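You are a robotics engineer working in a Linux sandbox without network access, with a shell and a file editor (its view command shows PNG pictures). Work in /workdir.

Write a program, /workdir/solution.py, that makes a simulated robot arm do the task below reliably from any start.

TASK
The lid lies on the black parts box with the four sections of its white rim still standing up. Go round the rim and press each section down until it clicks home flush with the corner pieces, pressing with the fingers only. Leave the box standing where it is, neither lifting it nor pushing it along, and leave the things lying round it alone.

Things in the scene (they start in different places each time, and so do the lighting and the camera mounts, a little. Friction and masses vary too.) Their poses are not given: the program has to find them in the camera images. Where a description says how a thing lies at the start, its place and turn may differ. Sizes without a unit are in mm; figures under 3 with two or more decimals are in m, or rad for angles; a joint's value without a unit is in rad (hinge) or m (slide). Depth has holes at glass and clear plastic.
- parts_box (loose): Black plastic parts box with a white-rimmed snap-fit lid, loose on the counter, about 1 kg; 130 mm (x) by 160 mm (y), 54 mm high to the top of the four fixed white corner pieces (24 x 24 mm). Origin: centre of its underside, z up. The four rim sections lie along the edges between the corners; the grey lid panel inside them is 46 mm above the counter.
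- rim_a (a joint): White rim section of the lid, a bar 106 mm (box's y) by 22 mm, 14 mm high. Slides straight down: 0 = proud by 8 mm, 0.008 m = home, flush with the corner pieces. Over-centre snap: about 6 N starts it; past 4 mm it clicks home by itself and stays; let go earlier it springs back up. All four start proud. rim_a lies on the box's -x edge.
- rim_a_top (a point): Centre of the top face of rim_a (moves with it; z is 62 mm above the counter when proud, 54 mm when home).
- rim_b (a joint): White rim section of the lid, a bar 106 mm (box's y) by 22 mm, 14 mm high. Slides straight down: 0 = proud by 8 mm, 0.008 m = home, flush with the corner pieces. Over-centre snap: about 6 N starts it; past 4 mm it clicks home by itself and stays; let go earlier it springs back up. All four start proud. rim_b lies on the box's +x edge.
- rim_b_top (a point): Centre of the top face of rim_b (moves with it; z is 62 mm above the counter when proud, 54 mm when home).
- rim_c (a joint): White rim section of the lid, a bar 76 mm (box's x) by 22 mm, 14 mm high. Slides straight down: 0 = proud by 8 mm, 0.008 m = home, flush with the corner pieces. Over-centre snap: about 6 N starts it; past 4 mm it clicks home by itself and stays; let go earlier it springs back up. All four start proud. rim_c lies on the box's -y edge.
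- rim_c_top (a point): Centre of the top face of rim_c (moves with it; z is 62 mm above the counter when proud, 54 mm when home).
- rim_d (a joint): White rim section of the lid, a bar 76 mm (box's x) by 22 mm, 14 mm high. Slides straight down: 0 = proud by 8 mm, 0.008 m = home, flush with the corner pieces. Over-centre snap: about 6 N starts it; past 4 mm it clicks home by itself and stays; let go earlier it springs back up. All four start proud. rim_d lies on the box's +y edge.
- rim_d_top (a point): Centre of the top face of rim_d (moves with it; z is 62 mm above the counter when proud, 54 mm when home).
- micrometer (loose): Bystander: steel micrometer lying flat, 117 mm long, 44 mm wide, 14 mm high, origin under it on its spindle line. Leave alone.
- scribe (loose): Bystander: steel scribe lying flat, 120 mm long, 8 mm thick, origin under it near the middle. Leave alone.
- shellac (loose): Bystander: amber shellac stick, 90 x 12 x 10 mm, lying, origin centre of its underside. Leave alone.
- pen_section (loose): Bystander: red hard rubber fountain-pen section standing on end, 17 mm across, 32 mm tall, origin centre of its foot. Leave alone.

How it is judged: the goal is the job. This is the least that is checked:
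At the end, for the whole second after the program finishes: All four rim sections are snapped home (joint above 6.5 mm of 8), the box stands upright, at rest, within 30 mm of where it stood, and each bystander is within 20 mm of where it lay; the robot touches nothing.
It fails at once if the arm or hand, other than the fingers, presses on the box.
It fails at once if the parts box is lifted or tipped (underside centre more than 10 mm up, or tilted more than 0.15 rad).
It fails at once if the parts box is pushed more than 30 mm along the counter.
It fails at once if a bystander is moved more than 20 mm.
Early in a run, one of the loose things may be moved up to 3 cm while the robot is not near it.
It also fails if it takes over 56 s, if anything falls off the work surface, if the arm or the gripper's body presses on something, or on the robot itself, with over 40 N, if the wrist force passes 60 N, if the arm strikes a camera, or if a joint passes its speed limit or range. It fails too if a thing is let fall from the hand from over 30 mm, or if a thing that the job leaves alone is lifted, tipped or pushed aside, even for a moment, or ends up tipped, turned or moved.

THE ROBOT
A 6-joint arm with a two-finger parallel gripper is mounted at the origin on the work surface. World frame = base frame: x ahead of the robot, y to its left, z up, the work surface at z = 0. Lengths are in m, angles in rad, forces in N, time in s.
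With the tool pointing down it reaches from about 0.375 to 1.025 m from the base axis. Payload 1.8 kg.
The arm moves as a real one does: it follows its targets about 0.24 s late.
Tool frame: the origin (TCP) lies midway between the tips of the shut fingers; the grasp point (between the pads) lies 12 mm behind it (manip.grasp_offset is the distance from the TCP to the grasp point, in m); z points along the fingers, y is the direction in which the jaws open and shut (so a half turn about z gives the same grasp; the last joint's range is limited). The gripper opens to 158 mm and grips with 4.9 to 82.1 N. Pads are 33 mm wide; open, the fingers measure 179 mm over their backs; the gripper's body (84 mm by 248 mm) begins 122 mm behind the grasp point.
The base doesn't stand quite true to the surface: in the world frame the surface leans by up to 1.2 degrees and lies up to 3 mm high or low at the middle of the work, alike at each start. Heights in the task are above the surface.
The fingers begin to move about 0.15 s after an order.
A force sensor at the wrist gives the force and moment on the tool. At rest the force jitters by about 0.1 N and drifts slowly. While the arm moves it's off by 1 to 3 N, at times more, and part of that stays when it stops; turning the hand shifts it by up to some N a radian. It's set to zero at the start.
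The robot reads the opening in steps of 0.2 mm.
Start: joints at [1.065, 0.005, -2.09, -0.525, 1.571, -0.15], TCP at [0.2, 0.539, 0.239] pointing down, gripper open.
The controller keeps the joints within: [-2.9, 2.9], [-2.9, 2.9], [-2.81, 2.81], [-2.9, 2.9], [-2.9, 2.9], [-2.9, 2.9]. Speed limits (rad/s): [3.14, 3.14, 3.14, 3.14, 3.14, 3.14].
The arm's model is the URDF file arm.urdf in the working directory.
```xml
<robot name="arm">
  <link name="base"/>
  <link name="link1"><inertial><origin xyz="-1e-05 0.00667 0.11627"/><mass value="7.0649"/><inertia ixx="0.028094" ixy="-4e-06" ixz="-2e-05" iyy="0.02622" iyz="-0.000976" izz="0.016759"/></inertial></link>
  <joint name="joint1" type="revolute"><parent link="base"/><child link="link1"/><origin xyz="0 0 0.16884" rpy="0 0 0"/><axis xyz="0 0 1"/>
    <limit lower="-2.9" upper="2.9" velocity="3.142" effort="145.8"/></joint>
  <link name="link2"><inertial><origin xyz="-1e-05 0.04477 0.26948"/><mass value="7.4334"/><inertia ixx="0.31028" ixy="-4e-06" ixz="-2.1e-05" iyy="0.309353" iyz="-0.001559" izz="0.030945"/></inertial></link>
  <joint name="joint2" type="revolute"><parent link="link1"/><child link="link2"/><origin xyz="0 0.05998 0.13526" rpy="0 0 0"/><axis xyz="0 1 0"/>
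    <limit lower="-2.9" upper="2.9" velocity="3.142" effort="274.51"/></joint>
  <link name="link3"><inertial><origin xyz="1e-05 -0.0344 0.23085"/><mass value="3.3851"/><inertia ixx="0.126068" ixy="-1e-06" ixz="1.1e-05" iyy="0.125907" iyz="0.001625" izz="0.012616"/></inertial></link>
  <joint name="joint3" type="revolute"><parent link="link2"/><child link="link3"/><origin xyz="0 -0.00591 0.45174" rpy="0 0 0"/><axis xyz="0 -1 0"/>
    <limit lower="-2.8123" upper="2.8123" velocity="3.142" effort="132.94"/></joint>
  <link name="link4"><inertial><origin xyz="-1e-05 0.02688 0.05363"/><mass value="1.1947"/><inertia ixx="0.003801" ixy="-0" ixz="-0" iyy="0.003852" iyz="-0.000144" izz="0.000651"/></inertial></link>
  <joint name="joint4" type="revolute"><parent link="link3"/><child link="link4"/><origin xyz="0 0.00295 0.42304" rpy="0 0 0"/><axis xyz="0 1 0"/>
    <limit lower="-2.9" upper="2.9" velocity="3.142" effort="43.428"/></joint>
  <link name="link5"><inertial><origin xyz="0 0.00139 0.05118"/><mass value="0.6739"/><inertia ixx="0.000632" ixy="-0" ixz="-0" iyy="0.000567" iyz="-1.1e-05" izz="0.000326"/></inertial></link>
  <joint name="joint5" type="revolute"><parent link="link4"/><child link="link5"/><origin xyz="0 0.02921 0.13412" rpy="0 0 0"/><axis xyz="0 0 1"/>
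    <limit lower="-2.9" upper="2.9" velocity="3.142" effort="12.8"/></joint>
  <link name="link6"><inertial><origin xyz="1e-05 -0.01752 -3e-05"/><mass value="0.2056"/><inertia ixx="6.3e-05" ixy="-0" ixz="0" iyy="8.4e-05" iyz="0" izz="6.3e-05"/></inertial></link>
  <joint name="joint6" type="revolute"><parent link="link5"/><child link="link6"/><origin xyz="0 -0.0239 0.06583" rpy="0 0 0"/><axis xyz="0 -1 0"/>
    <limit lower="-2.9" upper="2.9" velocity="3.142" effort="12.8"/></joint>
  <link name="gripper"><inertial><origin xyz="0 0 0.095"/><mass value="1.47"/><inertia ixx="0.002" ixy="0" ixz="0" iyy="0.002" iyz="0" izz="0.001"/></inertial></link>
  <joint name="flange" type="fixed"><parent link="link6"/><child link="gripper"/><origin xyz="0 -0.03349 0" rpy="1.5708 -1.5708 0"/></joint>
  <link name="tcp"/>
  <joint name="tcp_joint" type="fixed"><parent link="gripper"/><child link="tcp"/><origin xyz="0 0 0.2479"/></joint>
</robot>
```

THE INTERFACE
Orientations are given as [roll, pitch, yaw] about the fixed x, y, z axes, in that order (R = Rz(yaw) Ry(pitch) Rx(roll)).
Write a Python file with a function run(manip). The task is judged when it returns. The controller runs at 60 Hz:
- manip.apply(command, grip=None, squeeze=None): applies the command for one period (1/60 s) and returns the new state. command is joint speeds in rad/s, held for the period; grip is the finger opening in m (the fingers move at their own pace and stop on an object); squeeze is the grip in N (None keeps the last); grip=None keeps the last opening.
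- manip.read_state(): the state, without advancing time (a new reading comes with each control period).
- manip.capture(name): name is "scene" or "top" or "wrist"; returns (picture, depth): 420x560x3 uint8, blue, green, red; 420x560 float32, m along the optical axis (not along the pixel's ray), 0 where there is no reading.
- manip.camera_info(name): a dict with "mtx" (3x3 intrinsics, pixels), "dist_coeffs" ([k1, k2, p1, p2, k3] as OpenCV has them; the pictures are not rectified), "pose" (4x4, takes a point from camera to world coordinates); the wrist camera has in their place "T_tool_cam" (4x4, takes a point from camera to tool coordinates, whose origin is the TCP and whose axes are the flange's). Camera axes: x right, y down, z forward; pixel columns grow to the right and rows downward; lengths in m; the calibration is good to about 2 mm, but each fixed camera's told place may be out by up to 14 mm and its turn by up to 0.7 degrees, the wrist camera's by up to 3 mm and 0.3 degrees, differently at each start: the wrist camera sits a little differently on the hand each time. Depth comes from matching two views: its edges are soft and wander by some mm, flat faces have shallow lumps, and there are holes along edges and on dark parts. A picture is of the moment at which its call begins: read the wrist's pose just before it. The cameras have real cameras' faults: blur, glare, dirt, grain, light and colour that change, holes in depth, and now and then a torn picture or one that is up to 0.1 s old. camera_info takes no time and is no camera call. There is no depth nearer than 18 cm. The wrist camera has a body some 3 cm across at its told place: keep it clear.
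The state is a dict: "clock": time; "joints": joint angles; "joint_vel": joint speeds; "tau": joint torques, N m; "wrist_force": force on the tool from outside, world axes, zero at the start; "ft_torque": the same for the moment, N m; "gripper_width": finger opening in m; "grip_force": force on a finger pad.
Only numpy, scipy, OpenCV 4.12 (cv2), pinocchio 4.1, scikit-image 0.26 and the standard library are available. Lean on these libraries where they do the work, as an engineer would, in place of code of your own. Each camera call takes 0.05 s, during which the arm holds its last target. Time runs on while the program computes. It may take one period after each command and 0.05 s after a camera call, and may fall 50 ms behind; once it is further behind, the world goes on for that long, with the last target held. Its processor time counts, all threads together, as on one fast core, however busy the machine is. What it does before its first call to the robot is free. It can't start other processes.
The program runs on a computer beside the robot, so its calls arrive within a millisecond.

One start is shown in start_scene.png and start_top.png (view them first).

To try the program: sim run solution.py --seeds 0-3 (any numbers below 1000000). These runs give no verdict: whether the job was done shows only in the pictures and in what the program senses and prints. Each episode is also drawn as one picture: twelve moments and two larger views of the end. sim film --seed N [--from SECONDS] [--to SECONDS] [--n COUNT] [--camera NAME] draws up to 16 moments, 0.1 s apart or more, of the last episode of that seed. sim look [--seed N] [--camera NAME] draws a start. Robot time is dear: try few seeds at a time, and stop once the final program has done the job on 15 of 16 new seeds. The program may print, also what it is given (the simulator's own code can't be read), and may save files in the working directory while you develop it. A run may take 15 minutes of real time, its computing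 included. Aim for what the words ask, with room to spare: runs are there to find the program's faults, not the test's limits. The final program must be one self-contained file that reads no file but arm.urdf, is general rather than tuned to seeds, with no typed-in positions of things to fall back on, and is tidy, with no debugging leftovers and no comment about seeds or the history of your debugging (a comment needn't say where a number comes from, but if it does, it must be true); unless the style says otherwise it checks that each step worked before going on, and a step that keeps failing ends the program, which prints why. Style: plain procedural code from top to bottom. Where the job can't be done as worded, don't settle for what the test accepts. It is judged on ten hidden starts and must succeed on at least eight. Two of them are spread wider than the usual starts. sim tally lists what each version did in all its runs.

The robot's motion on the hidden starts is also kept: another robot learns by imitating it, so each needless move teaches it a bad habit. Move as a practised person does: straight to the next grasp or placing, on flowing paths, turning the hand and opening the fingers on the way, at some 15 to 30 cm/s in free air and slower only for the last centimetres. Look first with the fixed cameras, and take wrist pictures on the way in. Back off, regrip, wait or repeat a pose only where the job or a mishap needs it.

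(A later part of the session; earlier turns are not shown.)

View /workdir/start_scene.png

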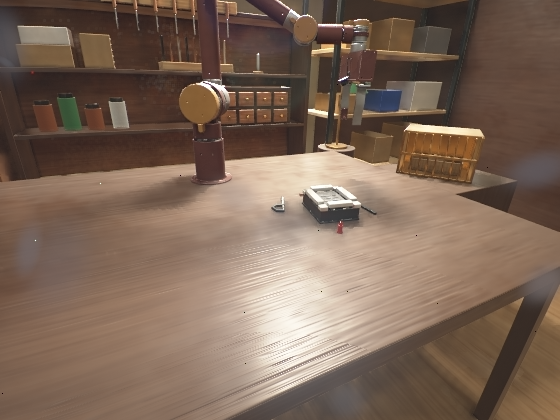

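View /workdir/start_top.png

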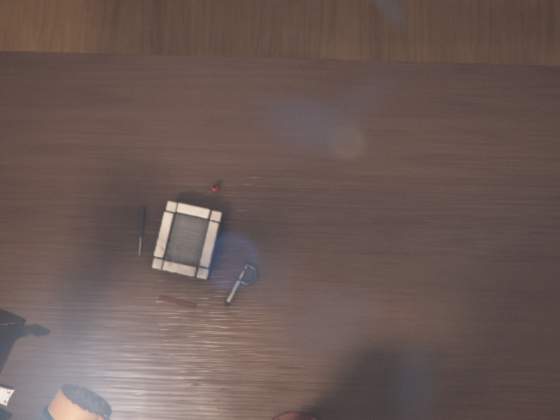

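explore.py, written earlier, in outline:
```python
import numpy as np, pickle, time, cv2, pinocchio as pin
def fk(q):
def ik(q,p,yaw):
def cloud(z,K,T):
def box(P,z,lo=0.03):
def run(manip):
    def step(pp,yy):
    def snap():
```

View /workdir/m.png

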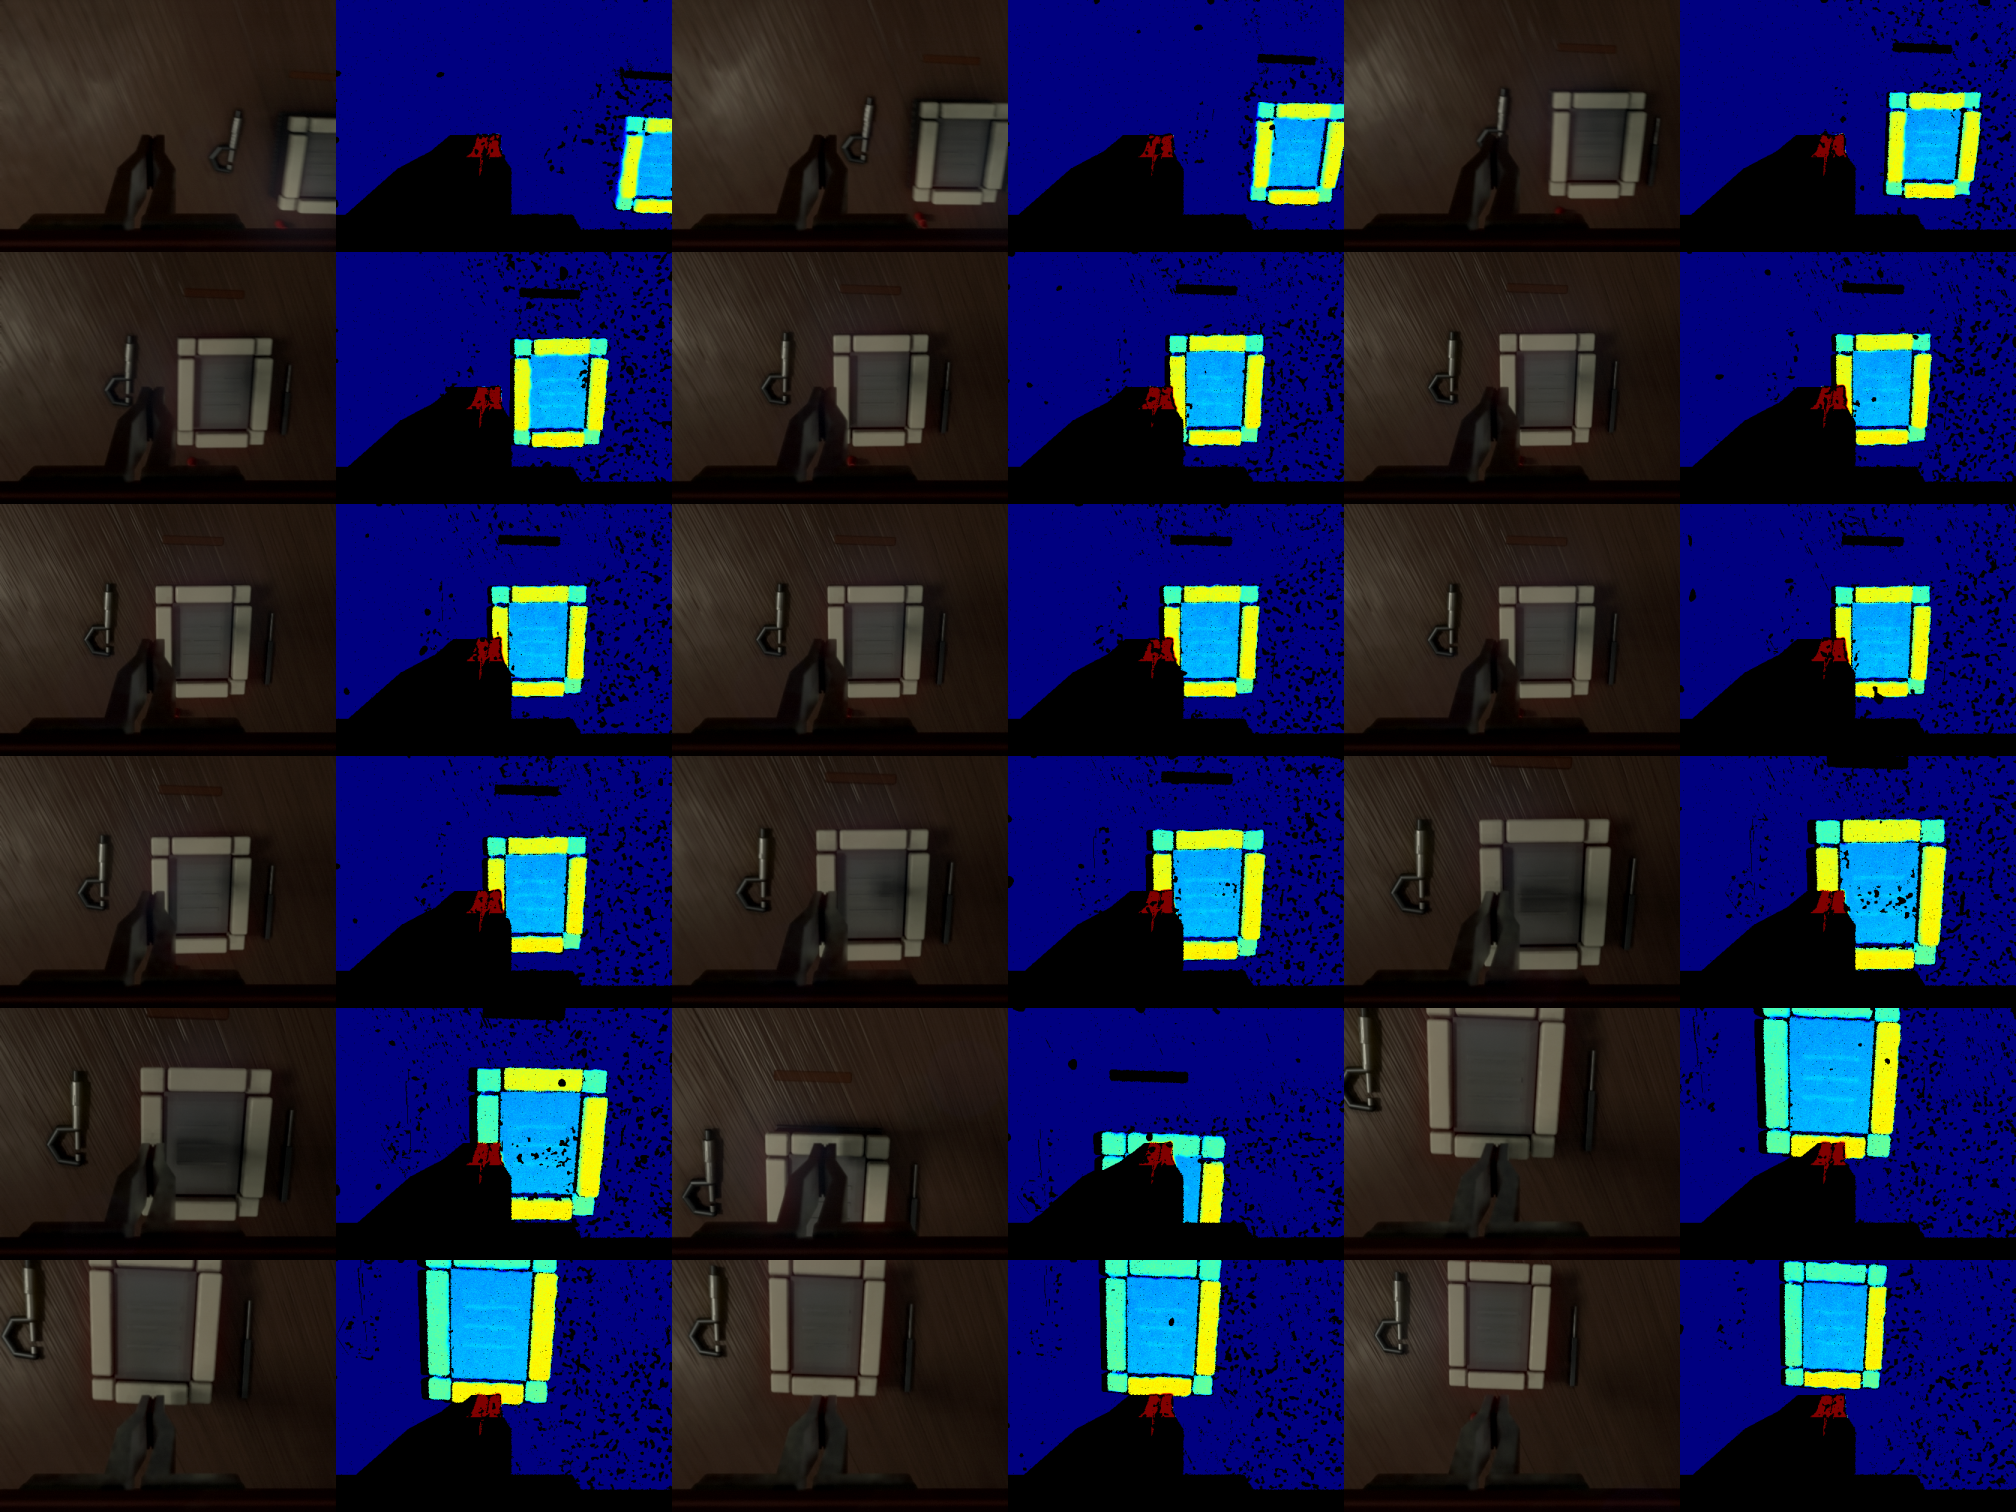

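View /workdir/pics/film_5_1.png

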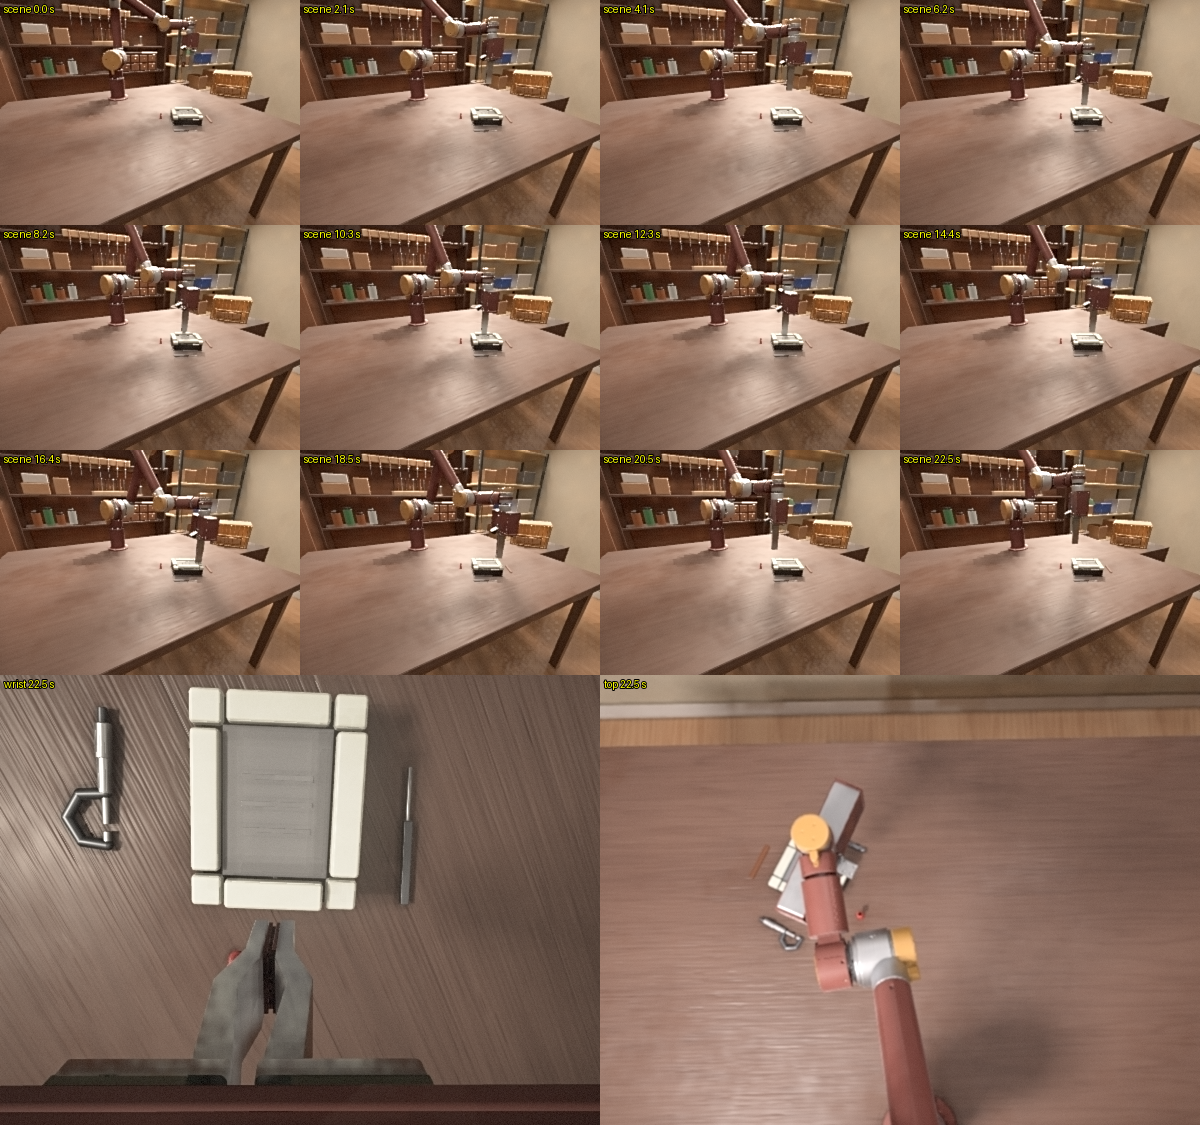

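```bash
cd /workdir; cat > fit.py <<'E'
import numpy as np,glob,pickle
from explore import *
np.set_printoptions(precision=4,suppress=True,linewidth=150)
d=pickle.load(open(sorted(glob.glob('data/e*.pkl'))[-1],'rb'))
t=np.array([s['clock'] for q,s in d['L']]);Q=np.array([q for q,s in d['L']]);Y=np.array([s['joints'] for q,s in d['L']])
for tt in (3.4,6.5,15.0,19.7,21.1):
    i=np.searchsorted(t,tt);print(tt,Y[i]-Q[i])
print(np.array([1.065, 0.005, -2.09, -0.525, 1.571, -0.15])-Q[0])
for i in range(0,24,2):print(t[i].round(3),Y[i]-Q[0],Q[i]-Q[0])
k=np.round(t*60).astype(int);N=k[-1]+1;idx=np.clip(np.searchsorted(k,np.arange(N),'right')-1,0,None);U=Q[idx]
ok=(t>.6)&((t<10)|((t>13.6)&(t<16.2))|(t>18))
for j in range(6):
  best=[]
  for dl in range(2,14):
    for tau in np.arange(.02,.25,.01):
        x=U[0,j];o=[]
        for n in range(N): x+=(U[max(n-dl,0),j]-x)*DT/tau;o.append(x)
        e=(Y[:,j]-np.array(o)[k])[ok];best.append((e.std(),dl,tau,e.mean()))
  print(j,np.array(min(best)))
E
python fit.py
```

```text
3.4 [ 0.0002 -0.0002  0.0094 -0.0063 -0.      0.    ]
6.5 [-0.0001 -0.0001  0.0094 -0.0063 -0.     -0.    ]
15.0 [-0.0009 -0.0014  0.0076 -0.0069  0.     -0.0005]
19.7 [ 0.0009  0.0005  0.0105 -0.0058 -0.0004  0.0006]
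21.1 [ 0.0001  0.0013  0.0081 -0.008  -0.0003 -0.    ]
[0.0004 0.006  0.025  0.0182 0.0002 0.0005]
0.067 [-0.0002  0.0068  0.0148  0.0249 -0.0001 -0.    ] [0. 0. 0. 0. 0. 0.]
0.1 [-0.      0.0067  0.015   0.0248  0.0001 -0.    ] [-0. -0. -0. -0.  0. -0.]
0.133 [-0.      0.0065  0.0152  0.0246  0.0002 -0.    ] [-0.0002 -0.0001 -0.0001 -0.0001  0.     -0.0002]
0.167 [-0.0002  0.0059  0.0149  0.0235 -0.     -0.    ] [-0.0006 -0.0001 -0.0003 -0.0002  0.     -0.0006]
0.2 [-0.0002  0.005   0.014   0.0199 -0.0002 -0.    ] [-0.0013 -0.0003 -0.0006 -0.0003  0.     -0.0012]
0.233 [-0.0001  0.0039  0.0133  0.0153  0.0001 -0.    ] [-0.0023 -0.0005 -0.0011 -0.0006  0.     -0.0021]
0.267 [ 0.0001  0.0028  0.0126  0.0109  0.0001 -0.    ] [-0.0037 -0.0008 -0.0018 -0.001   0.     -0.0034]
0.3 [-0.      0.0018  0.012   0.0072  0.0001 -0.    ] [-0.0056 -0.0012 -0.0027 -0.0015  0.     -0.0051]
0.333 [-0.0001  0.0012  0.0112  0.0044 -0.0001 -0.    ] [-0.008  -0.0018 -0.0039 -0.0021  0.     -0.0073]
0.367 [-0.0001  0.0006  0.0104  0.0022 -0.0001 -0.    ] [-0.011  -0.0024 -0.0053 -0.0029  0.     -0.01  ]
0.4 [-0.0001  0.0002  0.0094  0.0004  0.0001 -0.0007] [-0.0146 -0.0031 -0.0069 -0.0038  0.     -0.0132]
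0.433 [-0.0005 -0.0003  0.0084 -0.0011  0.0006 -0.0022] [-0.0187 -0.004  -0.0088 -0.0048  0.     -0.017 ]
0 [ 0.0016  7.      0.13   -0.0003]
1 [ 0.0017  7.      0.13   -0.0007]
2 [0.0017 7.     0.13   0.0094]
3 [ 0.0015  7.      0.14   -0.0063]
4 [ 0.0002 13.      0.24   -0.0001]
5 [ 0.0008  6.      0.15   -0.0004]
```

```bash
cd /workdir; cat > solution.py <<'E'
"""Press the four rim sections of the parts box's lid home with the shut fingertips.

A fixed camera finds the box and the wrist camera refines its place on the way in. The hand
then goes round the rim, feeling each section click, and checks the lid as it rises away.
"""
from types import SimpleNamespace

import cv2
import numpy as np
import pinocchio as pin
from scipy.optimize import least_squares

# The box; heights are above the counter.
BOX_HALF = np.array([0.065, 0.080])
CORNER = 0.024
PANEL_HEIGHT, HOME_HEIGHT, PROUD_HEIGHT = 0.046, 0.054, 0.062
# The sections in pressing order, as directions in the hand's heading (x ahead, y left).
# The first and the last leave the box in the wrist camera's view, clear of the fingers.
SECTIONS = {"left": (0, 1), "far": (1, 0), "right": (0, -1), "near": (-1, 0)}

# The arm.
DT = 1 / 60
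DELAY_TICKS, LAG_TIME = 7, 0.13
OFFSET_TIME = 0.6
SQUEEZE = 20.0
PLAN_TICKS = 900
RADIUS, BEARING, HEIGHT, YAW = range(4)
SIDEWAYS = [RADIUS, BEARING, YAW]

# The motion; clearances are above the proud rim.
CRUISE_SPEED, PRESS_SPEED = 0.28, 0.02
LOOK_CLEARANCE, HOP_CLEARANCE, PRESS_CLEARANCE, END_CLEARANCE = 0.09, 0.018, 0.008, 0.13
TOUCH_FORCE, BLOCKED_FORCE = 3.0, 12.0
CLICK_TRAVEL = 0.0035
MAX_TRAVEL = 0.013
ROUNDS = 3

PIXEL_STEP = 3

MODEL = pin.buildModelFromUrdf("arm.urdf")
DATA = MODEL.createData()
TCP = MODEL.getFrameId("tcp")


# ---------------------------------------------------------------- moving the arm
# A hand pose is (radius, bearing, height, yaw) about the base axis, fingers pointing down.
# Moves are smooth strokes added to a plan of steps, so that overlapping ones blend.

def tool_frame(joints):
    pin.framesForwardKinematics(MODEL, DATA, joints)
    return DATA.oMf[TCP].homogeneous.copy()


def hand_pose(point, yaw):
    return np.array([np.hypot(point[0], point[1]), np.arctan2(point[1], point[0]), point[2], yaw])


def solve_joints(pose, joints):
    radius, bearing, height, yaw = pose
    point = np.array([radius * np.cos(bearing), radius * np.sin(bearing), height])
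    rotation = pin.rpy.rpyToMatrix(np.pi, 0.0, yaw)
    for _ in range(3):
        frame = tool_frame(joints)
        error = np.r_[point - frame[:3, 3], pin.log3(rotation @ frame[:3, :3].T)]
        jacobian = pin.computeFrameJacobian(MODEL, DATA, joints, TCP, pin.LOCAL_WORLD_ALIGNED)
        joints = joints + np.linalg.solve(jacobian, error)
    return joints


def start_arm(manip):
    state = manip.read_state()
    frame = tool_frame(state["joints"])
    pose = hand_pose(frame[:3, 3], np.arctan2(frame[1, 0], frame[0, 0]))
    joints = solve_joints(pose, state["joints"])
    return SimpleNamespace(manip=manip, state=state, pose=pose, plan=np.zeros((PLAN_TICKS, 4)),
                           sent=[joints] * DELAY_TICKS, expected=joints, offset=np.zeros(6),
                           forces=[])


def tick(arm, learn_offset=False):
    """Take the plan's next step. In free air, learn how far the joints sit off their targets."""
    arm.pose = arm.pose + arm.plan[0]
    arm.plan = np.vstack([arm.plan[1:], np.zeros(4)])
    target = solve_joints(arm.pose, arm.sent[-1]) - arm.offset
    state = arm.manip.apply((target - arm.sent[-1]) / DT, grip=0.0, squeeze=SQUEEZE)
    held = max(round((state["clock"] - arm.state["clock"]) / DT) - 1, 0)
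    for sent in [arm.sent[-1]] * held + [target]:
        arm.expected = arm.expected + (arm.sent[0] - arm.expected) * DT / LAG_TIME
        arm.sent = arm.sent[1:] + [sent]
    if learn_offset:
        arm.offset += (state["joints"] - arm.expected - arm.offset) * DT / OFFSET_TIME
    arm.state = state
    arm.forces.append(state["wrist_force"][2])


def advance(arm, duration, learn_offset=False):
    for _ in range(round(duration / DT)):
        tick(arm, learn_offset)


def fingertip(arm):
    return tool_frame(arm.state["joints"])[:3, 3]


def add_stroke(arm, axes, goal, duration, delay=0.0, speed_up=None, slow_down=None):
    """Add a stroke that makes the plan end at `goal` on the given axes."""
    time = np.arange(DT / 2, duration, DT)
    ramp = np.minimum(time / (speed_up or duration / 2),
                      (duration - time) / (slow_down or duration / 2))
    speed = np.sin(np.minimum(ramp, 1) * np.pi / 2) ** 2
    change = np.zeros(4)
    change[axes] = (goal - arm.pose - arm.plan.sum(axis=0))[axes]
    first = round(delay / DT)
    arm.plan[first:first + len(time)] += np.outer(speed / speed.sum(), change)


def sideways_distance(arm, goal):
    """Distance along the counter from the end of the plan to `goal`."""
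    end = arm.pose + arm.plan.sum(axis=0)
    mean_radius = (goal[RADIUS] + end[RADIUS]) / 2
    return np.hypot(goal[RADIUS] - end[RADIUS], mean_radius * (goal[BEARING] - end[BEARING]))


def stroke_time(distance):
    """Duration of a short stroke whose top speed is no more than the cruising speed."""
    return max(0.4, 2 * abs(distance) / CRUISE_SPEED)


# ---------------------------------------------------------------- seeing the box
# A box has a centre on the counter, the counter's slope, a yaw that is also the hand's
# heading, its half sizes along that heading, and the height of each section in view.

def turn(yaw):
    return np.array([[np.cos(yaw), -np.sin(yaw)], [np.sin(yaw), np.cos(yaw)]])


def take_points(manip, camera):
    """A thinned grid of world points from the camera's depth, NaN at the holes."""
    info = manip.camera_info(camera)
    if camera == "wrist":
        frame = tool_frame(manip.read_state()["joints"]) @ info["T_tool_cam"]
    else:
        frame = info["pose"]
    depth = manip.capture(camera)[1][::PIXEL_STEP, ::PIXEL_STEP]
    rows, columns = np.indices(depth.shape) * float(PIXEL_STEP)
    pixels = np.dstack([columns, rows]).reshape(-1, 1, 2)
    rays = cv2.undistortPoints(pixels, info["mtx"], info["dist_coeffs"]).reshape(*depth.shape, 2)
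    points = np.dstack([rays, np.ones(depth.shape)]) * np.where(depth > 0, depth, np.nan)[..., None]
    return points @ frame[:3, :3].T + frame[:3, 3]


def fit_counter(points):
    """The counter as z = a x + b y + c, or None if too little of it shows."""
    points = points.reshape(-1, 3)[::5]
    points = points[np.abs(points[:, 2]) < 0.045]
    if len(points) < 200:
        return None
    terms = np.c_[points[:, :2], np.ones(len(points))]
    misfit = np.abs(points[:, 2] - np.median(points[:, 2]))
    for _ in range(4):
        near = misfit <= 2.5 * np.median(misfit)
        plane = np.linalg.lstsq(terms[near], points[near, 2], rcond=None)[0]
        misfit = np.abs(points[:, 2] - terms @ plane)
    return plane


def fit_lid(xy, heights, yaw, half):
    """Place the lid so that it holds all points, with the high ones on its rim."""
    on_rim = heights > (PANEL_HEIGHT + HOME_HEIGHT) / 2

    def misfit(place):
        beyond_edge = (np.abs((xy - place[:2]) @ turn(place[2])) - half).max(axis=1)
        inside_rim = on_rim * np.maximum(-beyond_edge - CORNER + 0.002, 0)
        return np.maximum(beyond_edge + 0.002, 0) + inside_rim

    middle = turn(yaw) @ np.percentile(xy @ turn(yaw), [1, 99], axis=0).mean(axis=0)
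    fit = least_squares(misfit, [*middle, yaw], loss="soft_l1", f_scale=0.003,
                        x_scale=[0.01, 0.01, 0.1], ftol=1e-3, gtol=None, max_nfev=15)
    return fit.x[:2], fit.x[2], np.mean(fit.fun < 0.008)


def guess_heading(xy):
    """The box axis that points most nearly away from the base, and the half sizes along it."""
    centre, sides, degrees = cv2.minAreaRect(xy.astype(np.float32))
    short_axis = np.radians(degrees) + (np.pi / 2 if sides[0] > sides[1] else 0.0)
    quarters = round((np.arctan2(centre[1], centre[0]) - short_axis) / (np.pi / 2))
    return short_axis + quarters * np.pi / 2, np.roll(BOX_HALF, quarters)


def section_heights(local_xy, heights, half):
    """Median height of each section that shows."""
    seen = {}
    for name, side in SECTIONS.items():
        core = np.where(side, 0.006, half - CORNER - 0.008)
        inside = (np.abs(local_xy - side * (half - CORNER / 2)) < core).all(axis=1)
        if inside.sum() >= 6:
            seen[name] = np.median(heights[inside])
    return seen


def find_box(points, known=None):
    """The box among the points, or None. `known` is an earlier sighting of it."""
    plane = fit_counter(points)
    if plane is None:
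        return None
    heights = points[..., 2] - points[..., :2] @ plane[:2] - plane[2]
    raised = (heights > PANEL_HEIGHT - 0.008) & (heights < PROUD_HEIGHT + 0.012)
    if known:
        raised &= np.linalg.norm(points[..., :2] - known.centre[:2], axis=2) < 0.18
    _, labels = cv2.connectedComponents(cv2.dilate(raised.astype(np.uint8), np.ones((3, 3))))
    sizes = np.bincount(labels[raised], minlength=1)
    for label in np.argsort(-sizes)[:4]:
        if sizes[label] < 60:
            break
        blob = raised & (labels == label)
        xy, blob_heights = points[blob][:, :2], heights[blob]
        yaw, half = (known.yaw, known.half) if known else guess_heading(xy)
        if (np.abs(np.ptp(xy @ turn(yaw), axis=0) - 2 * half) > 0.035).any():
            continue
        step = len(xy) // 1500 + 1
        centre, yaw, agreeing = fit_lid(xy[::step], blob_heights[::step], yaw, half)
        seen = section_heights((xy - centre) @ turn(yaw), blob_heights, half)
        if agreeing > (0.95 if known else 0.75) and len(seen) >= 3:
            return SimpleNamespace(centre=np.r_[centre, plane @ [*centre, 1]], slope=plane[:2],
                                   yaw=yaw, half=half, heights=seen)
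    return None


def same_place(box, other):
    return (box is not None and other is not None and abs(box.yaw - other.yaw) < 0.04
            and np.linalg.norm(box.centre - other.centre) < 0.003)


def section_top(box, name):
    """Centre of the section's top face while it stands proud."""
    offset = turn(box.yaw) @ (SECTIONS[name] * (box.half - CORNER / 2))
    return box.centre + [*offset, box.slope @ offset + PROUD_HEIGHT]


def pose_over(box, name, clearance):
    return hand_pose(section_top(box, name) + [0, 0, clearance], box.yaw)


# ---------------------------------------------------------------- the steps of the job

def locate_box(manip):
    for camera in ("top", "top", "scene") * 3:
        box = find_box(take_points(manip, camera))
        if box:
            return box
    return None


def approach(arm, box, name):
    """Swing in over a section, steering by wrist pictures. Returns (box, confirmed)."""
    goal = pose_over(box, name, LOOK_CLEARANCE)
    duration = max(sideways_distance(arm, goal) / CRUISE_SPEED + 0.8, 1.8)
    add_stroke(arm, SIDEWAYS, goal, duration, speed_up=0.6, slow_down=1.0)
    add_stroke(arm, [HEIGHT], goal, 2.0, delay=max(duration - 1.7, 0.0))
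    advance(arm, duration - 0.5, learn_offset=True)
    previous = None
    for _ in range(10):
        sighting = find_box(take_points(arm.manip, "wrist"), box)
        if sighting:
            box = sighting
            if same_place(box, previous):
                return box, True
            previous = box
            goal = pose_over(box, name, LOOK_CLEARANCE)
            add_stroke(arm, SIDEWAYS, goal, max(stroke_time(sideways_distance(arm, goal)), 0.6))
        advance(arm, 0.2, learn_offset=True)
    return box, False


def move_onto(arm, box, name):
    """Flow from wherever the hand is to just above a section."""
    hop = pose_over(box, name, HOP_CLEARANCE)
    delay = 0.0
    if arm.pose[HEIGHT] < hop[HEIGHT]:
        add_stroke(arm, [HEIGHT], hop, 0.4)
        delay = 0.2
    across = stroke_time(sideways_distance(arm, hop))
    add_stroke(arm, SIDEWAYS, hop, across, delay)
    goal = pose_over(box, name, PRESS_CLEARANCE)
    down = stroke_time(1.5 * (max(arm.pose[HEIGHT], hop[HEIGHT]) - goal[HEIGHT]))
    arrival = max(delay + across, down)
    add_stroke(arm, [HEIGHT], goal, down, arrival - down)
    advance(arm, arrival - 0.1)


def press(arm, box, name):
    """Press a section until it clicks. Returns what went wrong, or None.

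    The push ends as soon as the section gives way: the arm's lag carries the fingers the
    rest of the way, and leaning on the end stop would drag the box.
    """
    top = section_top(box, name)[2]
    zero = np.median(arm.forces[-40:])
    peak, touch = TOUCH_FORCE, None
    for _ in range(round(3.0 / DT)):
        arm.plan[0, HEIGHT] -= PRESS_SPEED * DT
        tick(arm)
        height, force = fingertip(arm)[2], arm.forces[-1] - zero
        if force > BLOCKED_FORCE:
            return "it did not give way"
        if force > peak and height < top + 0.005:
            peak, touch = force, height
        if touch is not None and touch - height > CLICK_TRAVEL and force < peak / 2:
            return None
        if top - height > MAX_TRAVEL:
            break
    return "no click was felt"


def rise_and_inspect(arm, box):
    """Lift the hand clear and look at the whole lid. Returns the box as seen, or None."""
    goal = pose_over(box, "near", END_CLEARANCE)
    goal[RADIUS] += 0.01
    rise = stroke_time(goal[HEIGHT] - arm.pose[HEIGHT])
    across = max(stroke_time(sideways_distance(arm, goal)), rise - 0.3)
    add_stroke(arm, [HEIGHT], goal, rise)
    add_stroke(arm, SIDEWAYS, goal, across, delay=0.3)
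    advance(arm, across + 0.6)
    previous = None
    for _ in range(10):
        sighting = find_box(take_points(arm.manip, "wrist"), box)
        if sighting and len(sighting.heights) == len(SECTIONS):
            if same_place(sighting, previous) and still_proud(sighting) == still_proud(previous):
                return sighting
            previous = sighting
        tick(arm)
    return None


def still_proud(box):
    return [name for name in SECTIONS if box.heights[name] > (HOME_HEIGHT + PROUD_HEIGHT) / 2]


def run(manip):
    box = locate_box(manip)
    if box is None:
        print("Stopping: the fixed cameras do not show the box.")
        return

    arm = start_arm(manip)
    to_press = list(SECTIONS)
    box, confirmed = approach(arm, box, to_press[0])
    if not confirmed:
        box = rise_and_inspect(arm, box)
        if box is None:
            print("Stopping: the wrist camera does not show the box.")
            return

    for _ in range(ROUNDS):
        for name in to_press:
            move_onto(arm, box, name)
            trouble = press(arm, box, name)
            if trouble:
                print(f"Pressing the {name} section failed: {trouble}. Taking another look.")
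                break
        box = rise_and_inspect(arm, box)
        if box is None:
            print("Stopping: the wrist camera does not show the lid well enough to check it.")
            return
        to_press = still_proud(box)
        if not to_press:
            print("Done: all four rim sections are flush with the corners.")
            return
    print(f"Stopping: still proud after {ROUNDS} rounds: {', '.join(to_press)}.")
E
cat > off.py <<'E'
import numpy as np,glob,pickle,time,solution as S
np.set_printoptions(precision=4,suppress=True,linewidth=150)
class M:
    def __init__(s,info,pic,st=None): s.i,s.p,s.s=info,pic,st
    def camera_info(s,n):return s.i
    def capture(s,n):return s.p
    def read_state(s):return s.s
def show(tag,m,cam,known=None):
    t=time.process_time();b=S.find_box(S.take_points(m,cam),known);t=time.process_time()-t
    print(tag,cam,'%.0fms'%(t*1e3),b and (b.centre,round(b.yaw,3),b.half,{k:round(float(v)*1e3,1) for k,v in b.heights.items()}));return b
if __name__=='__main__':
  for f in sorted(glob.glob('data/g*.pkl')):
    d=pickle.load(open(f,'rb'))
    for c in('top','scene'):show('',M(d[c+'_info'],d[c]),c)
  d=pickle.load(open(sorted(glob.glob('data/e*.pkl'))[-1],'rb'))
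  b=show('',M(d['top'][2],d['top'][:2]),'top')
  for st,im,z in d['pics']: show('%.2f'%st['clock'],M(d['W'],(im,z),st),'wrist',b)
E
OMP_NUM_THREADS=1 python off.py
```

```text
 top 9ms (array([ 0.5298, -0.0914,  0.0022]), np.float64(-0.895), array([0.065, 0.08 ]), {'left': 62.1, 'far': 60.9, 'right': 59.5, 'near': 58.3})
 scene 6ms (array([ 0.5276, -0.0812, -0.0054]), np.float64(-0.91), array([0.065, 0.08 ]), {'left': 61.6, 'far': 59.2, 'near': 53.0})
 top 7ms (array([ 0.5808,  0.2604, -0.0074]), np.float64(1.156), array([0.08 , 0.065]), {'left': 61.4, 'far': 58.3, 'right': 60.1, 'near': 62.0})
 scene 4ms None
 top 6ms (array([0.6561, 0.0027, 0.0095]), np.float64(-0.455), array([0.065, 0.08 ]), {'left': 62.2, 'far': 60.2, 'right': 59.9, 'near': 63.1})
 scene 7ms None
 top 6ms (array([ 0.6118, -0.0663,  0.0042]), np.float64(-0.659), array([0.08 , 0.065]), {'left': 56.4, 'far': 60.0, 'right': 58.8, 'near': 60.5})
 scene 5ms (array([ 0.5993, -0.0696,  0.0152]), np.float64(-0.634), array([0.08 , 0.065]), {'left': 62.1, 'far': 60.9, 'right': 62.8, 'near': 61.1})
 top 6ms (array([ 0.5808,  0.2604, -0.0074]), np.float64(1.156), array([0.08 , 0.065]), {'left': 61.4, 'far': 58.3, 'right': 60.1, 'near': 62.0})
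1.55 wrist 4ms None
1.85 wrist 7ms (array([ 0.5849,  0.2418, -0.0013]), np.float64(1.161), array([0.08 , 0.065]), {'left': 61.9, 'far': 61.9, 'right': 61.9, 'near': 62.2})
2.15 wrist 7ms (array([ 0.5849,  0.2416, -0.0012]), np.float64(1.163), array([0.08 , 0.065]), {'left': 61.9, 'far': 62.2, 'right': 61.9, 'near': 62.0})
2.45 wrist 9ms (array([ 0.5853,  0.2411, -0.0012]), np.float64(1.157), array([0.08 , 0.065]), {'left': 62.0, 'far': 62.1, 'right': 62.2, 'near': 62.2})
2.75 wrist 7ms (array([ 0.5854,  0.2415, -0.0012]), np.float64(1.158), array([0.08 , 0.065]), {'left': 62.1, 'far': 62.1, 'right': 62.4, 'near': 62.1})
3.50 wrist 8ms (array([ 0.586 ,  0.241 , -0.0012]), np.float64(1.155), array([0.08 , 0.065]), {'left': 62.1, 'far': 62.1, 'right': 62.2, 'near': 62.4})
3.55 wrist 8ms (array([ 0.5853,  0.2418, -0.0011]), np.float64(1.157), array([0.08 , 0.065]), {'left': 62.1, 'far': 62.1, 'right': 62.4, 'near': 62.2})
3.60 wrist 7ms (array([ 0.5856,  0.2415, -0.0011]), np.float64(1.145), array([0.08 , 0.065]), {'left': 62.0, 'far': 62.1, 'right': 62.2, 'near': 62.2})
3.90 wrist 8ms (array([ 0.5857,  0.2412, -0.0011]), np.float64(1.15), array([0.08 , 0.065]), {'left': 62.3, 'far': 62.1, 'right': 62.2, 'near': 62.2})
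4.20 wrist 7ms (array([ 0.5859,  0.2412, -0.0011]), np.float64(1.161), array([0.08 , 0.065]), {'left': 61.9, 'far': 62.0, 'right': 62.2, 'near': 62.0})
4.50 wrist 7ms (array([ 0.5858,  0.2414, -0.0012]), np.float64(1.152), array([0.08 , 0.065]), {'left': 62.0, 'far': 62.2, 'right': 62.1, 'near': 62.1})
5.40 wrist 9ms (array([ 0.5855,  0.2415, -0.0012]), np.float64(1.154), array([0.08 , 0.065]), {'left': 62.0, 'far': 62.1, 'right': 62.2, 'near': 62.2})
13.72 wrist 7ms (array([ 0.5895,  0.2425, -0.0012]), np.float64(1.126), array([0.08 , 0.065]), {'left': 53.9, 'far': 62.1, 'right': 62.3, 'near': 62.2})
18.17 wrist 5ms None
19.62 wrist 8ms (array([ 0.5909,  0.243 , -0.0012]), np.float64(1.112), array([0.08 , 0.065]), {'left': 53.8, 'far': 54.1, 'right': 62.1, 'near': 62.2})
20.17 wrist 8ms (array([ 0.5908,  0.2427, -0.0012]), np.float64(1.109), array([0.08 , 0.065]), {'left': 53.9, 'far': 54.0, 'right': 62.2, 'near': 62.3})
20.47 wrist 7ms (array([ 0.5906,  0.2427, -0.0012]), np.float64(1.11), array([0.08 , 0.065]), {'left': 53.9, 'far': 54.0, 'right': 62.2, 'near': 62.3})
21.17 wrist 7ms (array([ 0.5909,  0.2435, -0.0011]), np.float64(1.111), array([0.08 , 0.065]), {'left': 53.9, 'far': 54.2, 'right': 62.2, 'near': 62.4})
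```

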